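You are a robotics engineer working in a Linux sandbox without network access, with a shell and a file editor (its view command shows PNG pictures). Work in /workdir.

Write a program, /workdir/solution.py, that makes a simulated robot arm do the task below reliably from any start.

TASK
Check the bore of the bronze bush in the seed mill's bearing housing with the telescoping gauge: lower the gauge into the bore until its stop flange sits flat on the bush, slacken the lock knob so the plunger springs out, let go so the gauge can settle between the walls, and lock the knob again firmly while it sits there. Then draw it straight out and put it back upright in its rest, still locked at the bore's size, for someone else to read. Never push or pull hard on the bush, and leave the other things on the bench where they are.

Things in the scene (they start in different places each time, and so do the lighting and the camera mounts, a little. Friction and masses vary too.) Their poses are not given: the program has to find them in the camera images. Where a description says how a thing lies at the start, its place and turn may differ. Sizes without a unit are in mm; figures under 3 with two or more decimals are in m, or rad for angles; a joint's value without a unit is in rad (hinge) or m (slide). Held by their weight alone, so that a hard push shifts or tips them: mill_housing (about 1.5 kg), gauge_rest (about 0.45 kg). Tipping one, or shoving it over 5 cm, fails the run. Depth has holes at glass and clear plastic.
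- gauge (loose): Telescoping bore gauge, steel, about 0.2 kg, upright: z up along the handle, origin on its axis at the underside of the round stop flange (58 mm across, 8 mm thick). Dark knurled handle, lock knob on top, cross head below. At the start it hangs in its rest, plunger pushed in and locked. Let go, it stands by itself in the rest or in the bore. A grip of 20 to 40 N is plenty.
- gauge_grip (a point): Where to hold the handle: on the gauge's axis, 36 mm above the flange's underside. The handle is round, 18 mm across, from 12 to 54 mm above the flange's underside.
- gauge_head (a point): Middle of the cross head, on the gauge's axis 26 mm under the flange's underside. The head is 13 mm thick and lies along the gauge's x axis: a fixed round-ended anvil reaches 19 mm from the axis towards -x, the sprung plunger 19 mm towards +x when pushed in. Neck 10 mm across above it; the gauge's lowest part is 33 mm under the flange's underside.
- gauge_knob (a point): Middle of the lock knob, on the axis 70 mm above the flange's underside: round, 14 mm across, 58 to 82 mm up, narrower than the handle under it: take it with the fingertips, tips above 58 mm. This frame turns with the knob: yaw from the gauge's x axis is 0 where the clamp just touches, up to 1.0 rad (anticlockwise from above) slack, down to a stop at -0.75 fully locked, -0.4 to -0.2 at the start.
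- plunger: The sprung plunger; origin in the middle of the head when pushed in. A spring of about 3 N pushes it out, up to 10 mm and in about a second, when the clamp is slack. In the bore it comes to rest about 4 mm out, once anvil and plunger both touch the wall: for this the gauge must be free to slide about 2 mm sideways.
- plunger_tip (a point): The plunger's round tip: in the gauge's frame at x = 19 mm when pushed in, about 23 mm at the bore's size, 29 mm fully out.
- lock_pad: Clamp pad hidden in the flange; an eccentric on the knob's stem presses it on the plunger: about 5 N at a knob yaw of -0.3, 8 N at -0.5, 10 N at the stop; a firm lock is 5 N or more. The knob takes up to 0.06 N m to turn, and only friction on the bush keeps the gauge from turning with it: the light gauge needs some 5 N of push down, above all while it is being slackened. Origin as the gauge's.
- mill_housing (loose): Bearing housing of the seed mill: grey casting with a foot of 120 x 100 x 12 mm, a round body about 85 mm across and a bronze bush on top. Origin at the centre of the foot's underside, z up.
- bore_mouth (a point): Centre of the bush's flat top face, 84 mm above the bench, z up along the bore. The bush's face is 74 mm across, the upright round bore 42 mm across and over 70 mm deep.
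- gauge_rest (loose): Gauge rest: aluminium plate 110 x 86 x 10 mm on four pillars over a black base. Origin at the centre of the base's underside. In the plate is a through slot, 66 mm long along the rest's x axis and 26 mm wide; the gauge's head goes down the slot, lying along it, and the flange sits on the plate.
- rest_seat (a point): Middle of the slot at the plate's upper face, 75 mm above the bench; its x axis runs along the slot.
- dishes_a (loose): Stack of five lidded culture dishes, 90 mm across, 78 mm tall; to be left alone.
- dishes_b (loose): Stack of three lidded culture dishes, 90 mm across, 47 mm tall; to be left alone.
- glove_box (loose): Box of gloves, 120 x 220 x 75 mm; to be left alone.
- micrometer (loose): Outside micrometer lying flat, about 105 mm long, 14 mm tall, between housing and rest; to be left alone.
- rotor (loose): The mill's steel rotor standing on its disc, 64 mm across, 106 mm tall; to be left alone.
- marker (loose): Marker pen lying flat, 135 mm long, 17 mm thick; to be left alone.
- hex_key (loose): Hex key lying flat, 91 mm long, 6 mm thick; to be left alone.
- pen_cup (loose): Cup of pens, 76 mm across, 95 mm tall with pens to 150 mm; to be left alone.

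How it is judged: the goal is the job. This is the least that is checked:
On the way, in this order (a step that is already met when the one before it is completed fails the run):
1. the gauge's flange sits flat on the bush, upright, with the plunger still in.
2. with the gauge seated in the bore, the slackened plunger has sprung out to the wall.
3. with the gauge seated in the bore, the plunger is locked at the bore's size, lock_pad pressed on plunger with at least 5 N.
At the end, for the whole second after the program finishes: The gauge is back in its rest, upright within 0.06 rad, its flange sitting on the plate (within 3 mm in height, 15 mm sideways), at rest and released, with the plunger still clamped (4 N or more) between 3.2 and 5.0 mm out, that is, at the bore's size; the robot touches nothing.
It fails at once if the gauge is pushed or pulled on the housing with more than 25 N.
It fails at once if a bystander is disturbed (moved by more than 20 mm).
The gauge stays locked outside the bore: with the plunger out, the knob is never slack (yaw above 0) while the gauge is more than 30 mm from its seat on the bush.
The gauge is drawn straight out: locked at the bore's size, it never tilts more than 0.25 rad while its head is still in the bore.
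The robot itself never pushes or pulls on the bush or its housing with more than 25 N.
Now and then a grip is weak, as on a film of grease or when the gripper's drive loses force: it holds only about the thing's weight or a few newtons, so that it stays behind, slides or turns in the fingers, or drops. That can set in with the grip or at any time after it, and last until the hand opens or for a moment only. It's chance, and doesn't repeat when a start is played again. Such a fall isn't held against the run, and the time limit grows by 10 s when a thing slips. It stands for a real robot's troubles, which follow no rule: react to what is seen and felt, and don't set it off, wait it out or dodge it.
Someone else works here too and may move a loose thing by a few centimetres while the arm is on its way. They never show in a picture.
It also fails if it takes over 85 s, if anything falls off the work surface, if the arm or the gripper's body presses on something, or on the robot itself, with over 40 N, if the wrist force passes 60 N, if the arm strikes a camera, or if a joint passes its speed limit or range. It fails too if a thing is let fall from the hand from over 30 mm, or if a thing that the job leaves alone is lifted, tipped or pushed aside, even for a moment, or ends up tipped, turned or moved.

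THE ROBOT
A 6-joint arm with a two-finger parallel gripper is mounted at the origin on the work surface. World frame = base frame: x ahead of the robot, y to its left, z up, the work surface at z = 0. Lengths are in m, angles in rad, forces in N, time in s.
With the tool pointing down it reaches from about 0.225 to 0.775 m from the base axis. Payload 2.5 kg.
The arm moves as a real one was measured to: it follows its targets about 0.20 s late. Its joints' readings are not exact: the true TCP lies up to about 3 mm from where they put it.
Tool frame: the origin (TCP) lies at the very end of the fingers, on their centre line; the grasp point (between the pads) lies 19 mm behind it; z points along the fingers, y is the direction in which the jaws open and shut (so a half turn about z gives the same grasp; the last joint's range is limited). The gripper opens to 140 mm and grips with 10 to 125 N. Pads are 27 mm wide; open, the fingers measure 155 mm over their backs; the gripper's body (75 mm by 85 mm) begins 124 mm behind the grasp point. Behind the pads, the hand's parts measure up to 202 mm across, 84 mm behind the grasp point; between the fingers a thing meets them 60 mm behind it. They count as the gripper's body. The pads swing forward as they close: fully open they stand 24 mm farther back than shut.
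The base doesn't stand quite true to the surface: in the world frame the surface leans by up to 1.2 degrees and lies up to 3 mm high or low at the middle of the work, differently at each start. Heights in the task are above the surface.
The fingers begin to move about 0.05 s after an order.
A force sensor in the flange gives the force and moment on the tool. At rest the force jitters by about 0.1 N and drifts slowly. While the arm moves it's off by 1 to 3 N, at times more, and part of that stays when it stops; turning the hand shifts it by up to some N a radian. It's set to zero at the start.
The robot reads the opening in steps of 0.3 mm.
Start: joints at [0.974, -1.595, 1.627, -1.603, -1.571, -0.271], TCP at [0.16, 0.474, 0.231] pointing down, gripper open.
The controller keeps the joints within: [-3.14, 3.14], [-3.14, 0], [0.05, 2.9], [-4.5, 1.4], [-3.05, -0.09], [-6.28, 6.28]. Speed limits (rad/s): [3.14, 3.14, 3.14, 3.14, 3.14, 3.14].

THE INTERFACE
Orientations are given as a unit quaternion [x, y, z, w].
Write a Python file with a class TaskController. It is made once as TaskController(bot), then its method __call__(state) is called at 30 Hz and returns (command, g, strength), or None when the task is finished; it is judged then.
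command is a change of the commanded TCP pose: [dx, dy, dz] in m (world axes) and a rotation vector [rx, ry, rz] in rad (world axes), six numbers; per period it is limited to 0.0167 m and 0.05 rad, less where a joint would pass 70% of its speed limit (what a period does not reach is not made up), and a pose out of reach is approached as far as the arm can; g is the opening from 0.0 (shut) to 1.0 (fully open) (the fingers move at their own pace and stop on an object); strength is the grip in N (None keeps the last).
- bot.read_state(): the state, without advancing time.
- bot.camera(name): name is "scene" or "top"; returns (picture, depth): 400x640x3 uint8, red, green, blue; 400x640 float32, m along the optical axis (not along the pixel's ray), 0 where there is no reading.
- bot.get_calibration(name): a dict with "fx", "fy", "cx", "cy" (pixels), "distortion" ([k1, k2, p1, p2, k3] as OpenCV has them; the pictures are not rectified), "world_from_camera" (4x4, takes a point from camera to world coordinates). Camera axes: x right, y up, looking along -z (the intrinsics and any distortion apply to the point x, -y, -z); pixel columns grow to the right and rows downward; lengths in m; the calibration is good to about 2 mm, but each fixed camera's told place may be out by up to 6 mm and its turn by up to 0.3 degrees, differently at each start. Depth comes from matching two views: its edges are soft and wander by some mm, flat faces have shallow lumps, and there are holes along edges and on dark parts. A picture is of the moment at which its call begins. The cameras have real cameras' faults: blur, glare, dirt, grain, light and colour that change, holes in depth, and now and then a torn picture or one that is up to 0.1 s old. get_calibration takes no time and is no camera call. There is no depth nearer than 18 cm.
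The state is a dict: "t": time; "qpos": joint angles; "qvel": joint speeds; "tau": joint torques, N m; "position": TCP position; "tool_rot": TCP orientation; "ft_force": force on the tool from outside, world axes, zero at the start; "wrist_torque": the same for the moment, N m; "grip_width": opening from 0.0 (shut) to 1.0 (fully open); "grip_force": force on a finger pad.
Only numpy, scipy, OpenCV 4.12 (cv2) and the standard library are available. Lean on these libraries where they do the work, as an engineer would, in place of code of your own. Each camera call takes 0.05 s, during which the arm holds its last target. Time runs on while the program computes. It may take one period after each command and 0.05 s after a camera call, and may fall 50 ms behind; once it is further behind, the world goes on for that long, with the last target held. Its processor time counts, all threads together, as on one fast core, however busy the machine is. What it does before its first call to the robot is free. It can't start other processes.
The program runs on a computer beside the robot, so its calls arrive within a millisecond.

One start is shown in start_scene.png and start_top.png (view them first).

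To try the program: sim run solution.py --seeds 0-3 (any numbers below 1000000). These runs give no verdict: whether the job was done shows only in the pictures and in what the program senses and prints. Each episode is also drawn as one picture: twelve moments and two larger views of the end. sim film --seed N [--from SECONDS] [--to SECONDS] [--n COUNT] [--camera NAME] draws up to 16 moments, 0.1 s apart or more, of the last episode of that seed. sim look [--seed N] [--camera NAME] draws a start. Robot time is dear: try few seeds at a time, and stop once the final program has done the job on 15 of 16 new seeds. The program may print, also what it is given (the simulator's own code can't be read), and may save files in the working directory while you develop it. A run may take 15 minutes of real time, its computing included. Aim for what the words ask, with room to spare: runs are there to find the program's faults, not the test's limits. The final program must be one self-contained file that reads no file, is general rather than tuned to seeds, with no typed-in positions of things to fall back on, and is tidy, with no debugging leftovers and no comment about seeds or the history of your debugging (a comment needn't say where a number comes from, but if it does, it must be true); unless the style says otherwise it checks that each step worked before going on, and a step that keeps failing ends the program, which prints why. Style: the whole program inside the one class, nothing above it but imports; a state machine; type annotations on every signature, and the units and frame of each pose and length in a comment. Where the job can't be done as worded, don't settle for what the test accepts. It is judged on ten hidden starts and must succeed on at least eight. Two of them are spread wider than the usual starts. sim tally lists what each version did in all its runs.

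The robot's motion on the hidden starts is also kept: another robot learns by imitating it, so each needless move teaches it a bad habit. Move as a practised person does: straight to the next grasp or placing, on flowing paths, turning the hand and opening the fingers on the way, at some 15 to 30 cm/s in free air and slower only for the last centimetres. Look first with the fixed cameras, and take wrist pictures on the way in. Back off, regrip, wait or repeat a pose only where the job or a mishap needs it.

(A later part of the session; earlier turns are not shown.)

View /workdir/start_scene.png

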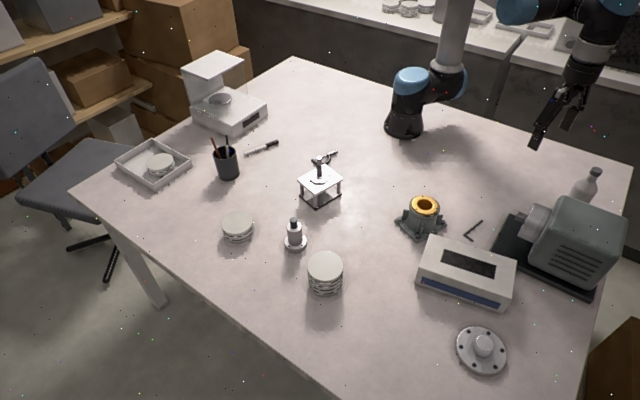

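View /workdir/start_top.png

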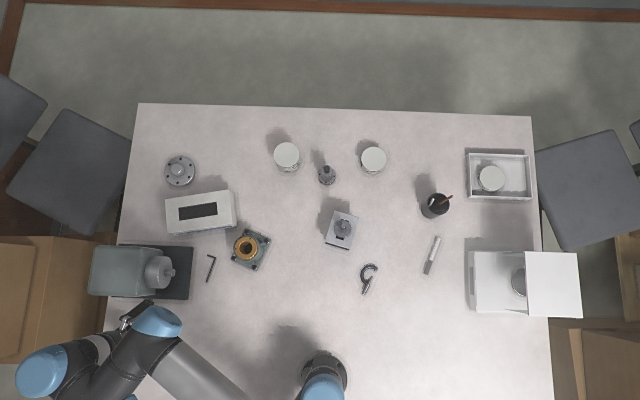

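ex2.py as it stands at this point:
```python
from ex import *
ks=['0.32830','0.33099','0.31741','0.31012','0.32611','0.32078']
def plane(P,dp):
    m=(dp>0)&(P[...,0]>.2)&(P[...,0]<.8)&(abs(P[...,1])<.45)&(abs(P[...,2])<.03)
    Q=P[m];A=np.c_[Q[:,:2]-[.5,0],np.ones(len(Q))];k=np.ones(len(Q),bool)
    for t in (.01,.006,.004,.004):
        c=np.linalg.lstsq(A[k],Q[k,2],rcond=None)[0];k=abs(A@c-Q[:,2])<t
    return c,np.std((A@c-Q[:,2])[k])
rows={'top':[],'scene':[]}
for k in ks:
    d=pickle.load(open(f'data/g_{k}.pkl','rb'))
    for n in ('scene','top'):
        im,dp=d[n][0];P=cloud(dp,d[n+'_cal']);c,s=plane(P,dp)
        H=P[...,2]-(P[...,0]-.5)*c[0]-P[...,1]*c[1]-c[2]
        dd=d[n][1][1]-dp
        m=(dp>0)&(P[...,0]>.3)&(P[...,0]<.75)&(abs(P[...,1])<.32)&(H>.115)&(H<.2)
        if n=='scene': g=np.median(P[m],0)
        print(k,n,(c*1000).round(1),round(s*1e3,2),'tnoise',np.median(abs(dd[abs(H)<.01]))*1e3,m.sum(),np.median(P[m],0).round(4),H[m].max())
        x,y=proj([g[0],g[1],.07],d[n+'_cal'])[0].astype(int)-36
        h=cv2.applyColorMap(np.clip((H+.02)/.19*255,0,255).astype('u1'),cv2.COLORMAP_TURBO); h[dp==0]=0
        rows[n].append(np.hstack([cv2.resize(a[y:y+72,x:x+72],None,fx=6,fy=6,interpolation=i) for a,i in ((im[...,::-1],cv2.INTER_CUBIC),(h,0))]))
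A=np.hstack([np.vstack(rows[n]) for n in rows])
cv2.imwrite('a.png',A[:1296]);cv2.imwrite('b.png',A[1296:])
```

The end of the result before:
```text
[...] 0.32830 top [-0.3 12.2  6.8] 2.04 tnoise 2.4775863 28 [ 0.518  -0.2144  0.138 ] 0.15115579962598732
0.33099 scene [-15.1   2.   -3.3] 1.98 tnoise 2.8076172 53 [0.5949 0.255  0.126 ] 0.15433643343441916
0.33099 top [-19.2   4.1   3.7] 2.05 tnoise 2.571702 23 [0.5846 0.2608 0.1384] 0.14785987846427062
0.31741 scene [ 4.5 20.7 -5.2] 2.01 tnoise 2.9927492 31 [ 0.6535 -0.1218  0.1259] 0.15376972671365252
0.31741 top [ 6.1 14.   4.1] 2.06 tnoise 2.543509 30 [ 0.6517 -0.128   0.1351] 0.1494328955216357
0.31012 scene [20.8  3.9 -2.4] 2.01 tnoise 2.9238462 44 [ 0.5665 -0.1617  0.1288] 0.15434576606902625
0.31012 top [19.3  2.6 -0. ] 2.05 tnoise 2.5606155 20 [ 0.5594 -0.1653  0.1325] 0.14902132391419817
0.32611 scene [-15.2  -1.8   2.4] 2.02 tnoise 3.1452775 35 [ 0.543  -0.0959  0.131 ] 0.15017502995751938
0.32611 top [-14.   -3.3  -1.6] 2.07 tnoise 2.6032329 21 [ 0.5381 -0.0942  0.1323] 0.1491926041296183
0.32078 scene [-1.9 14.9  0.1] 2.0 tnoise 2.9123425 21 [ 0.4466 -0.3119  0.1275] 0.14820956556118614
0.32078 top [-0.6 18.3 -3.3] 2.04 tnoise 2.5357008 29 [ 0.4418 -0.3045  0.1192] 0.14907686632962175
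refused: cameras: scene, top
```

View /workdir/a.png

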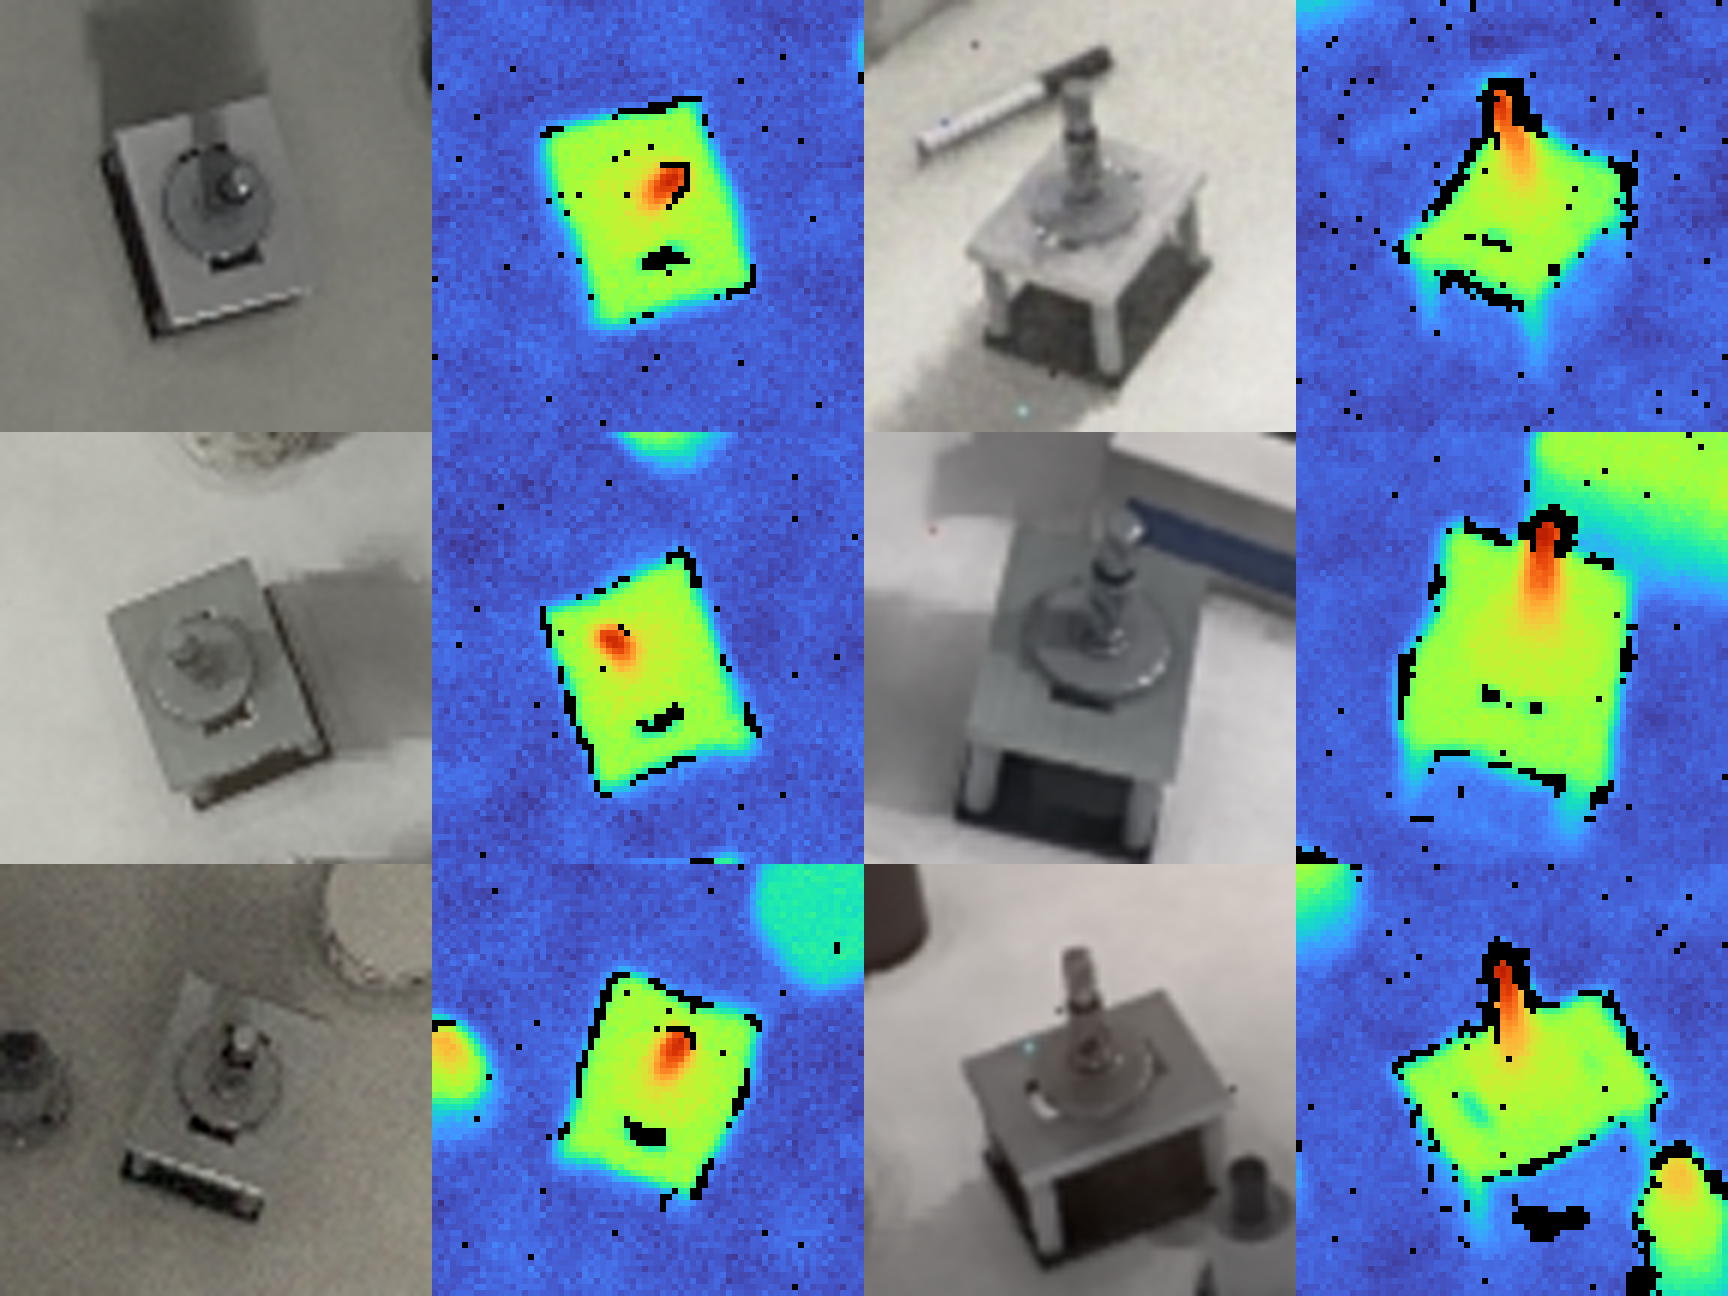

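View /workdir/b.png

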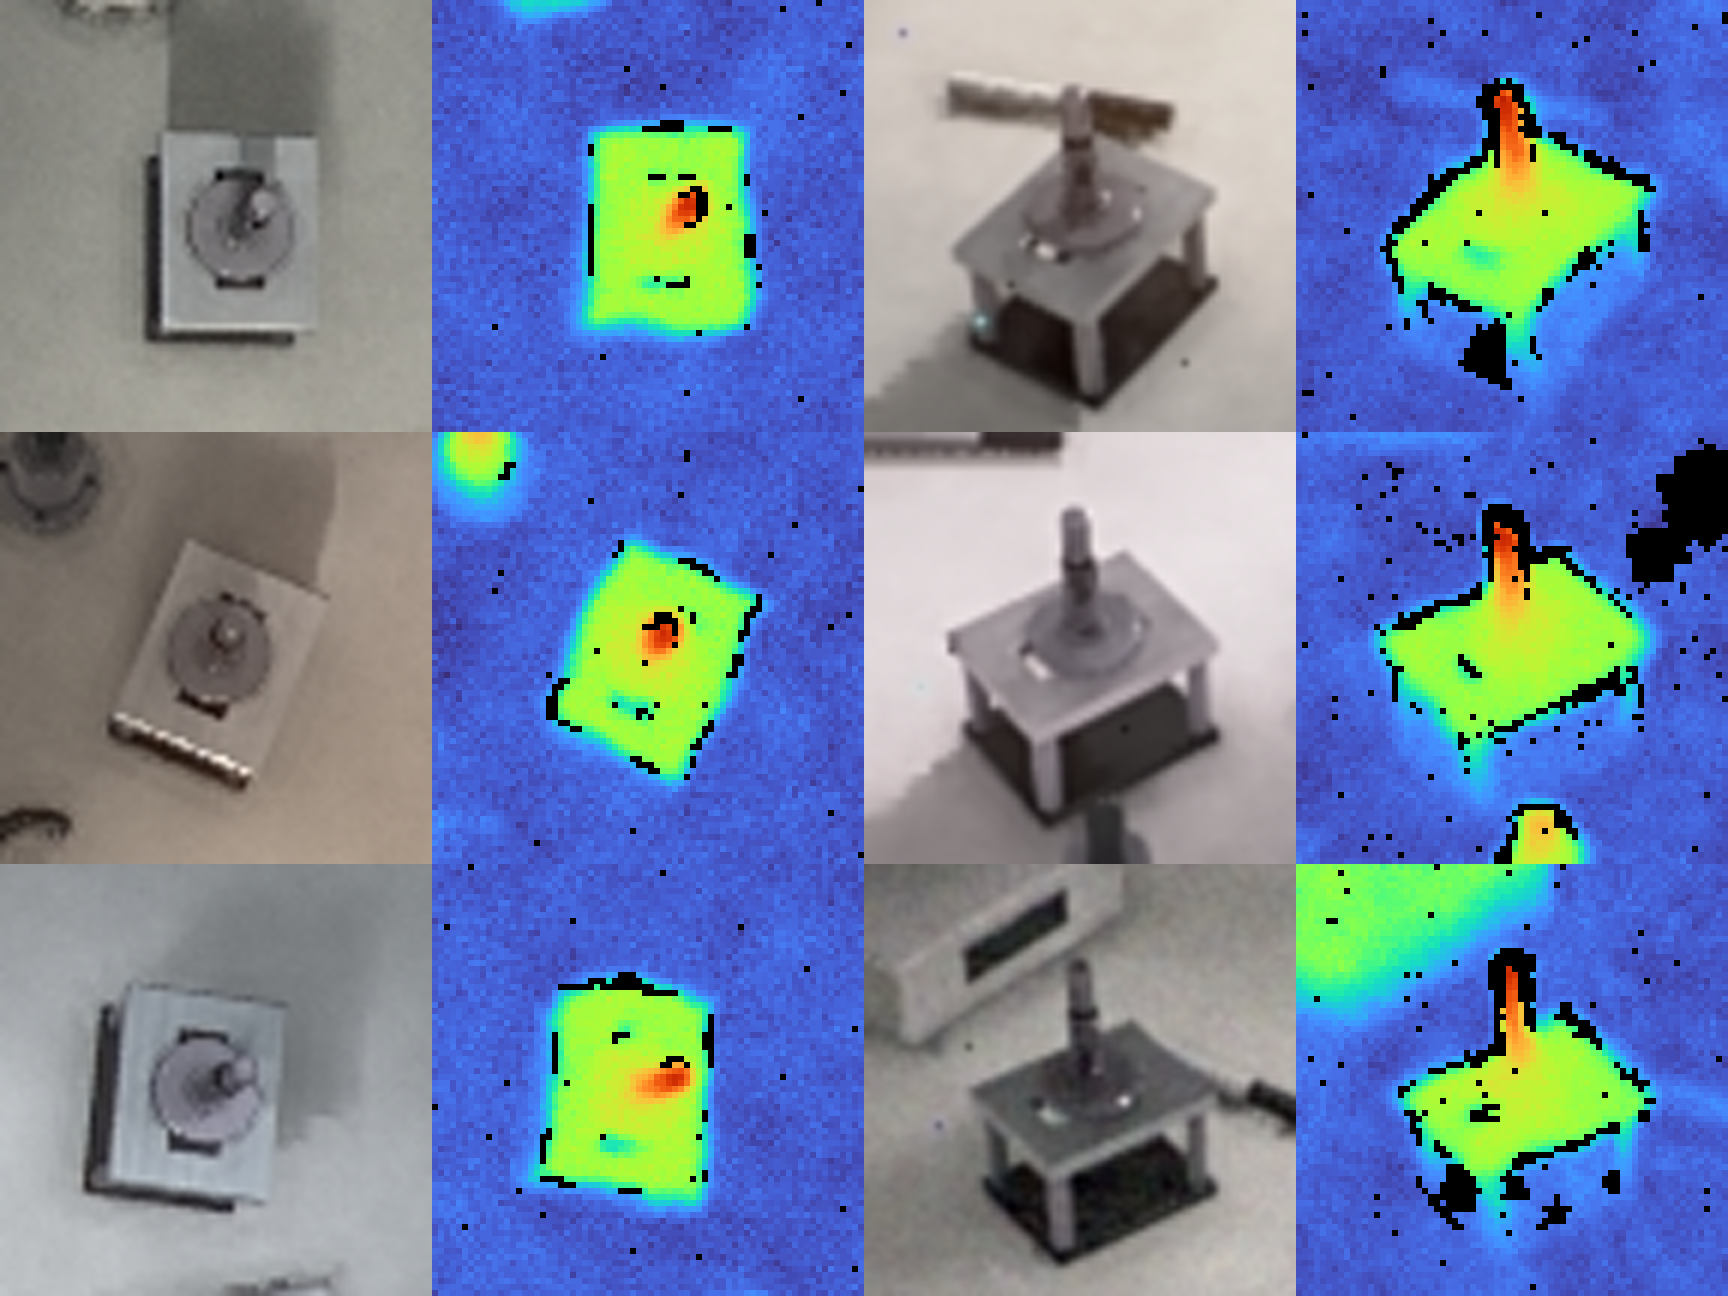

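```bash
cd /workdir; cat > vis.py <<'E'
import numpy as np, cv2
from types import SimpleNamespace
class V:
    SEAT_H=.075; BUSH_H=.084; CELL=.003
    def _camera_model(self,name):
        cal=self.bot.get_calibration(name)
        K=np.array([[cal['fx'],0,cal['cx']],[0,cal['fy'],cal['cy']],[0,0,1]])
        dist=np.asarray(cal['distortion'],float); T=np.asarray(cal['world_from_camera'])
        R=T[:3,:3]*[1,-1,-1]
        return SimpleNamespace(name=name,K=K,dist=dist,R=R,eye=T[:3,3].copy())
    def _level(self,cam,depth):
        v,u=np.mgrid[0:depth.shape[0]:3,0:depth.shape[1]:3].reshape(2,-1)
        n=cv2.undistortPoints(np.c_[u,v].astype(float)[:,None],cam.K,cam.dist)[:,0]
        P=(np.c_[n,np.ones(len(n))]*depth[v,u,None])@cam.R.T+cam.eye
        P=P[(abs(P[:,0]-.45)<.35)&(abs(P[:,1])<.5)&(abs(P[:,2])<.03)]
        A=np.c_[P[:,:2],np.ones(len(P))];k=np.ones(len(P),bool)
        for t in (.01,.006,.004,.004):
            c=np.linalg.lstsq(A[k],P[k,2],rcond=None)[0];k=abs(A@c-P[:,2])<t
        cam.plane=c
    def _world(self,plane,p):
        p=np.asarray(p,float)
        q=p.copy()
        q[...,:2]-=p[...,2:]*plane[:2]
        q[...,2]+=p[...,:2]@plane[:2]+plane[2]
        return q
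    def _project(self,cam,p):
        q=(self._world(cam.plane,p)-cam.eye)@cam.R
        x,y=q[...,0]/q[...,2],q[...,1]/q[...,2];r=x*x+y*y;k1,k2,p1,p2,k3=cam.dist
        s=1+r*(k1+r*(k2+r*k3))
        uv=np.stack([x*s+2*p1*x*y+p2*(r+2*x*x),y*s+p1*(r+2*y*y)+2*p2*x*y],-1)
        return (uv*cam.K[[0,1],[0,1]]+cam.K[:2,2]).astype('f4'),q[...,2]
    def _plan_view(self,cam,shot,centre,half,h):
        xs,ys=(c+np.arange(-r,r,self.CELL) for c,r in zip(centre,half))
        G=np.stack(np.broadcast_arrays(xs[:,None],ys[None],h),-1)
        uv,z=self._project(cam,G)
        col=cv2.remap(shot[0],uv,None,cv2.INTER_LINEAR).astype('f4')
        d=cv2.remap(shot[1],uv,None,cv2.INTER_NEAREST)
        above=np.where(d>0,(1-d/z)*(cam.eye[2]-h),np.nan)
        return G,col,above
    def _find_bush(self,cam,shot,centre,half):
        G,col,above=self._plan_view(cam,shot,centre,half,self.BUSH_H)
        y=(col[...,0]+col[...,1]-2*col[...,2])/(col.sum(-1)+30)
        y=np.where(abs(above)>.03,0,y).astype('f4')
        r=np.hypot(*np.mgrid[-16:17,-16:17])*self.CELL
        ring=(r>.022)&(r<.036); out=(r>.039)&(r<.048)
        S=cv2.filter2D(y,-1,(ring/ring.sum()-out/out.sum()).astype('f4'))
        i=np.unravel_index(S.argmax(),S.shape)
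        p,q=self._fit_edges(cam,shot[0],self._bush_edges,G[i][:2],[.0015,.0015])
        return p,S[i],q,G[i][:2]
    def _find_rest(self,cam,shot,centre,half):
        G,col,above=self._plan_view(cam,shot,centre,half,self.SEAT_H)
        m=((abs(above)<.012)*1.-(above<-.02)).astype('f4')
        a,b=np.mgrid[-28:29,-28:29]*self.CELL
        best=(-9,)
        for yaw in np.arange(-np.pi/2,np.pi/2,np.pi/24):
            e=np.maximum(abs(a*np.cos(yaw)+b*np.sin(yaw))-.055,abs(b*np.cos(yaw)-a*np.sin(yaw))-.043)
            ins=(e<0)&(e>-.015);out=(e>.003)&(e<.015)
            S=cv2.filter2D(m,-1,(ins/ins.sum()-out/out.sum()).astype('f4')/2)
            i=np.unravel_index(S.argmax(),S.shape)
            if S[i]>best[0]:best=(S[i],np.r_[G[i][:2],yaw])
        p,q=self._fit_edges(cam,shot[0],self._rest_edges,best[1],[.002,.002,.035])
        return p,best[0],q,best[1]
    def _circle(self,c,r,h,n=20):
        a=np.linspace(0,2*np.pi,n+1); r=r*(1+(np.pi/n)**2/3)
        P=np.c_[c[0]+r*np.cos(a),c[1]+r*np.sin(a),np.full(n+1,h)]
        return np.stack([P[:-1],P[1:]],1)
    def _bush_edges(self,cam,p):
        return np.concatenate([self._circle(p,.037,self.BUSH_H,24),self._circle(p,.021,self.BUSH_H,16)])
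    def _rest_edges(self,cam,p):
        c,s=np.cos(p[2]),np.sin(p[2]);R=np.array([[c,-s],[s,c]])
        C=(np.array([[1,1],[-1,1],[-1,-1],[1,-1],[1,1]])*[.055,.043])@R.T+p[:2]
        E=[]
        for a,b in zip(C[:-1],C[1:]):
            mid=(a+b)/2
            near=(mid-p[:2])@(cam.eye[:2]-mid)>0
            L=np.linspace(a,b,7)
            for h in ((.075,.065,0) if near else (.075,)):
                P=np.c_[L,np.full(7,h)];E.append(np.stack([P[:-1],P[1:]],1))
        return np.concatenate(E)
    def _gauge_edges(self,cam,p,h=.075):
        v=cam.eye[:2]-p[:2];v/=np.linalg.norm(v);side=np.array([-v[1],v[0]])
        top=self._circle(p,.029,h+.008);bot=self._circle(p,.029,h)
        E=[top,bot[(bot.mean(1)[:,:2]-p[:2])@v>0]]
        for r,z0,z1,n in((.009,.012,.054,5),(.007,.058,.082,4)):
            for s in(-1,1):
                P=np.linspace(np.r_[p[:2]+s*r*side,h+z0],np.r_[p[:2]+s*r*side,h+z1],n);E.append(np.stack([P[:-1],P[1:]],1))
        k=self._circle(p,.007,h+.082,8);E.append(k[(k.mean(1)[:,:2]-p[:2])@v<0])
        return np.concatenate(E)
    def _fit_edges(self,cam,pic,model,pose,steps):
        pose=np.array(pose,float);steps=np.array(steps)
        E=model(cam,pose)
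        P=E[:,:1]+(E[:,1:]-E[:,:1])*np.linspace(.125,.875,4)[:,None]
        uv=self._project(cam,P)[0]
        t=uv[:,-1]-uv[:,0];t/=np.linalg.norm(t,axis=1,keepdims=True)+1e-9
        nrm=np.repeat(t[:,::-1]*[.7,-.7],4,0).astype('f4')
        P=P.reshape(-1,3);uv=uv.reshape(-1,2)
        mv=[[1,0,0],[0,1,0],np.cross([0,0,1],P-np.r_[pose[:2],0])][:len(pose)]
        J=np.array([(self._project(cam,P+.002*np.array(m))[0]-uv)/.002 for m in mv])
        lo=np.maximum(uv.min(0).astype(int)-15,0);hi=uv.max(0).astype(int)+15
        im=cv2.resize(np.sqrt(pic[lo[1]:hi[1],lo[0]:hi[0]].astype('f4')),None,fx=3,fy=3,interpolation=cv2.INTER_LANCZOS4)
        d=np.zeros(len(pose))
        for n,sc in((3,1),(2,.35),(2,.12)):
            C=d+(np.indices([2*n+1]*len(pose)).reshape(len(pose),-1).T-n)*steps*sc
            U=((uv-lo+np.tensordot(C,J,1))*3+1).astype('f4')
            g=cv2.remap(im,U+3*nrm,None,cv2.INTER_LINEAR)-cv2.remap(im,U-3*nrm,None,cv2.INTER_LINEAR)
            S=(np.linalg.norm(g.reshape(len(C),-1,4,3).mean(2),axis=-1)**.7).mean(1)
            d=C[S.argmax()]
        return pose+d,S.max()
if __name__=='__main__':
    import pickle,time
    cv2.setNumThreads(1)
    np.set_printoptions(precision=1,suppress=True,linewidth=200)
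    ks=['0.32830','0.33099','0.31741','0.31012','0.32611','0.32078'];rows=[]
    for k in ks:
        d=pickle.load(open(f'data/g_{k}.pkl','rb'))
        v=V();v.bot=SimpleNamespace(get_calibration=lambda n:d[n+'_cal']);row=[]
        for n in('top','scene'):
            cam=v._camera_model(n);v._level(cam,d[n][0][1])
            for shot in d[n][:3]:
                t=time.time()
                b,sb,qb,b0=v._find_bush(cam,shot,(.5,0),(.33,.5));r,sr,qr,r0=v._find_rest(cam,shot,(.5,0),(.33,.5))
                g,qg=v._fit_edges(cam,shot[0],v._gauge_edges,r[:2],[.0015,.0015])
                print(k,n[:3],'b',b*1e3,(b-b0)*1e3,'%.2f %.2f'%(sb,qb),'r',r*1e3,(r-r0)*1e3,'%.2f %.2f'%(sr,qr),'g-r',(g-r[:2])*1e3,'b-r',(b-r[:2])*1e3,'b-g',(b-g)*1e3,'%.2f'%(time.time()-t))
            for E in (v._bush_edges(cam,b),np.concatenate([v._rest_edges(cam,r),v._gauge_edges(cam,g)])):
                uv=v._project(cam,E)[0];o=uv.mean((0,1)).astype(int)-32
                im=cv2.resize(shot[0][o[1]:o[1]+64,o[0]:o[0]+64,::-1],None,fx=7,fy=7,interpolation=cv2.INTER_CUBIC)
                for s in ((uv-o)*7+3).astype(int): cv2.circle(im,tuple(s.mean(0).astype(int).tolist()),1,(0,255,0),-1)
                row.append(im)
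        rows.append(np.hstack(row))
    cv2.imwrite('a.png',np.vstack(rows[:3]));cv2.imwrite('b.png',np.vstack(rows[3:]))
E
python3 vis.py
```

View /workdir/a.png

```text
0.32830 top b [612.   84.8] [1.  2.8] 0.13 1.32 r [ 516.7 -218.5  222.6] [ -1.3  -3.5 -39.2] 0.75 3.24 g-r [1.2 4.5] b-r [ 95.3 303.4] b-g [ 94.1 298.9] 0.13
0.32830 top b [612.   84.8] [1.  2.8] 0.13 1.33 r [ 516.9 -218.5  222.6] [ -1.1  -0.5 -39.2] 0.75 3.29 g-r [1.  4.5] b-r [ 95.  303.3] b-g [ 94.1 298.8] 0.12
0.32830 top b [612.   84.8] [ 1.  -0.2] 0.13 1.42 r [ 517.1 -218.5  223.6] [-0.9 -3.5 92.8] 0.77 3.44 g-r [0.8 4.5] b-r [ 94.9 303.4] b-g [ 94.1 298.9] 0.12
0.32830 sce b [604.   86.5] [-4.  -1.5] 0.24 3.34 r [ 510.5 -216.5  226.8] [ -4.5  -1.5 -35. ] 0.63 2.04 g-r [1.7 3.2] b-r [ 93.5 303. ] b-g [ 91.8 299.9] 0.12
0.32830 sce b [604.   86.5] [-4.  -1.5] 0.25 3.37 r [ 510.2 -216.5  226.8] [ -1.8  -4.5 -35. ] 0.62 2.04 g-r [2.8 3.2] b-r [ 93.8 303. ] b-g [ 91.  299.8] 0.12
0.32830 sce b [605.1  86.7] [-5.9 -1.3] 0.24 3.22 r [ 510.2 -216.5  226.8] [ -1.8  -4.5 -35. ] 0.67 2.04 g-r [3.  3.2] b-r [ 94.9 303.1] b-g [ 91.9 300. ] 0.11
0.33099 top b [ 557.8 -248.2] [ 0.8 -0.2] 0.28 2.59 r [580.  261.  353.5] [  2.    2.  -39.2] 0.74 2.92 g-r [2.3 4. ] b-r [ -22.2 -509.2] b-g [ -24.5 -513.2] 0.12
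0.33099 top b [ 557.8 -248.2] [ 0.8 -0.2] 0.27 2.59 r [579.9 261.  350.3] [-1.1  2.  88.6] 0.79 2.90 g-r [2.3 4. ] b-r [ -22.1 -509.2] b-g [ -24.4 -513.2] 0.11
0.33099 top b [ 557.8 -248.2] [ 0.8 -0.2] 0.28 2.63 r [580.  261.  353.5] [  2.    2.  -39.2] 0.73 2.97 g-r [2.4 4. ] b-r [ -22.2 -509.2] b-g [ -24.6 -513.2] 0.12
0.33099 sce b [ 565.7 -255.7] [-3.3 -4.7] 0.28 2.42 r [587.  253.1 339.8] [-6.  -2.9 78.1] 0.74 2.04 g-r [2.8 4. ] b-r [ -21.3 -508.7] b-g [ -24.2 -512.7] 0.12
0.33099 sce b [ 565.7 -255.9] [-3.3 -1.9] 0.28 2.39 r [587.1 253.  344. ] [-2.9  0.  82.2] 0.76 2.03 g-r [2.8 4.2] b-r [ -21.4 -508.9] b-g [ -24.2 -513. ] 0.12
0.33099 sce b [ 565.7 -255.9] [-3.3 -1.9] 0.28 2.44 r [586.9 253.2 349.3] [ -3.1   0.2 -43.4] 0.78 2.05 g-r [3.  3.9] b-r [ -21.3 -509.1] b-g [ -24.3 -513. ] 0.12
0.31741 top b [487.5  78.8] [-0.5 -0.2] 0.32 2.93 r [ 652.3 -125.5 -442.4] [ -0.7  -0.5 -49.7] 0.79 2.27 g-r [-4.5  0.3] b-r [-164.8  204.3] b-g [-160.3  203.9] 0.11
0.31741 top b [487.5  78.7] [ 2.5 -0.3] 0.31 2.95 r [ 652.3 -125.7 -442.4] [ -0.7  -0.7 -49.7] 0.77 2.20 g-r [ 2.7 -1.8] b-r [-164.8  204.4] b-g [-167.5  206.2] 0.11
0.31741 top b [487.5  78.7] [-0.5 -0.3] 0.31 3.01 r [ 652.3 -125.5 -442.4] [ -0.7  -0.5 -49.7] 0.77 2.33 g-r [-4.3  0.5] b-r [-164.8  204.1] b-g [-160.5  203.6] 0.11
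0.31741 sce b [481.  85.] [-4.  0.] 0.29 2.79 r [ 647.1 -120.2 -454.6] [ -2.9  -4.2 -62. ] 0.73 2.36 g-r [0.2 0. ] b-r [-166.   205.2] b-g [-166.2  205.2] 0.11
0.31741 sce b [482.1  85.5] [-5.9  0.5] 0.28 2.73 r [ 647.1 -120.2 -454.6] [ -2.9  -4.2 -62. ] 0.70 2.36 g-r [0.3 0.3] b-r [-165.   205.7] b-g [-165.3  205.3] 0.11
0.31741 sce b [481.   85.2] [-4.  -2.8] 0.29 2.80 r [ 647.1 -120.2 -454.6] [ -2.9  -4.2 -62. ] 0.68 2.36 g-r [0.2 0. ] b-r [-166.   205.4] b-g [-166.2  205.4] 0.11
0.31012 top b [613.7 134.2] [-0.3  1.2] 0.28 2.48 r [ 563.5 -169.7   65.1] [ -2.5  -2.7 -65.8] 0.80 3.54 g-r [0.  2.3] b-r [ 50.1 303.9] b-g [ 50.1 301.6] 0.11
0.31012 top b [613.7 134.2] [-0.3  1.2] 0.29 2.52 r [ 563.5 -169.8   65.1] [ -2.5   0.2 -65.8] 0.75 3.54 g-r [-0.2  3. ] b-r [ 50.1 303.9] b-g [ 50.3 300.9] 0.11
0.31012 top b [613.7 134.2] [-0.3  1.2] 0.29 2.49 r [ 563.5 -169.7   65.1] [ -2.5  -2.7 -65.8] 0.79 3.54 g-r [-0.3  3. ] b-r [ 50.1 303.9] b-g [ 50.5 300.9] 0.11
0.31012 sce b [616.5 139.2] [-3.5 -2.8] 0.30 3.31 r [ 567.8 -164.2   64.7] [ -4.2  -0.2 -66.2] 0.70 2.13 g-r [2.  2.7] b-r [ 48.7 303.4] b-g [ 46.8 300.8] 0.11
0.31012 sce b [616.5 139.2] [-3.5 -2.8] 0.30 3.33 r [ 567.9 -164.3   65.8] [-1.1 -3.3 65.8] 0.74 2.14 g-r [2.  2.7] b-r [ 48.5 303.5] b-g [ 46.6 300.8] 0.10
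0.31012 sce b [616.7 139.2] [-3.3 -2.8] 0.30 3.30 r [ 567.9 -164.3   65.8] [-1.1 -3.3 65.8] 0.73 2.15 g-r [2.  2.7] b-r [ 48.7 303.5] b-g [ 46.8 300.8] 0.12
0.32611 top b [531.5 128.8] [1.5 1.8] 0.32 2.46 r [ 538.3  -97.2 -330.7] [-0.7  0.8 62. ] 0.77 2.96 g-r [1.8 3.7] b-r [ -6.8 226. ] b-g [ -8.6 222.3] 0.11
0.32611 top b [531.5 128.8] [1.5 1.8] 0.31 2.46 r [ 538.3  -97.2 -330.7] [-0.7 -2.2 62. ] 0.81 2.97 g-r [1.8 3.8] b-r [ -6.8 226.1] b-g [ -8.6 222.3] 0.11
0.32611 top b [531.5 128.8] [1.5 1.8] 0.31 2.48 r [ 538.5  -96.8 -327.6] [  2.5   1.2 -65.8] 0.79 2.72 g-r [1.7 3.2] b-r [ -7.  225.7] b-g [ -8.6 222.5] 0.11
0.32611 sce b [528.  128.2] [-5.  -1.8] 0.29 3.09 r [ 538.9 -100.3 -321.3] [ -3.1  -5.3 -59.5] 0.74 2.24 g-r [0.  3.5] b-r [-11.  228.5] b-g [-11.  224.9] 0.11
0.32611 sce b [528. 128.] [-5. -2.] 0.29 3.06 r [ 538.5 -100.5 -314.6] [-3.5 -2.5 78.1] 0.75 2.21 g-r [0.5 3.7] b-r [-10.5 228.4] b-g [-11.  224.7] 0.12
0.32611 sce b [527.8 128.2] [-5.2 -1.8] 0.28 3.10 r [ 538.5 -100.3 -318.5] [-3.5 -5.3 74.2] 0.74 2.24 g-r [0.5 3.5] b-r [-10.7 228.5] b-g [-11.2 224.9] 0.11
0.32078 top b [488.7 238.5] [0.7 0.5] 0.24 2.72 r [ 444.  -299.2 -257.6] [-2.  -0.2  4.2] 0.74 3.19 g-r [0. 0.] b-r [ 44.7 537.8] b-g [ 44.7 537.8] 0.11
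0.32078 top b [488.7 238.5] [0.7 0.5] 0.24 2.73 r [ 444.  -299.3 -257.6] [-2.   2.7  4.2] 0.74 3.19 g-r [0. 0.] b-r [ 44.7 537.8] b-g [ 44.7 537.8] 0.11
0.32078 top b [488.7 238.5] [0.7 0.5] 0.24 2.73 r [ 444.  -299.3 -257.6] [-2.   2.7  4.2] 0.79 3.18 g-r [0. 0.] b-r [ 44.7 537.8] b-g [ 44.7 537.8] 0.11
0.32078 sce b [489.5 235.8] [-4.5  0.8] 0.34 3.30 r [ 447.5 -303.7 -231. ] [-4.5 -4.7 30.8] 0.68 2.73 g-r [-0.6 -4.2] b-r [ 42.  539.5] b-g [ 42.6 543.7] 0.11
0.32078 sce b [489.5 236. ] [-4.5  1. ] 0.33 3.17 r [ 447.8 -303.8 -231. ] [-4.2 -1.8 30.8] 0.67 2.72 g-r [-0.8 -4. ] b-r [ 41.7 539.7] b-g [ 42.5 543.7] 0.11
0.32078 sce b [489.5 236. ] [-4.5  1. ] 0.32 3.19 r [ 447.7 -303.7 -226.8] [-1.3 -4.7 35. ] 0.67 2.74 g-r [-0.8 -4. ] b-r [ 41.8 539.7] b-g [ 42.6 543.7] 0.11
```

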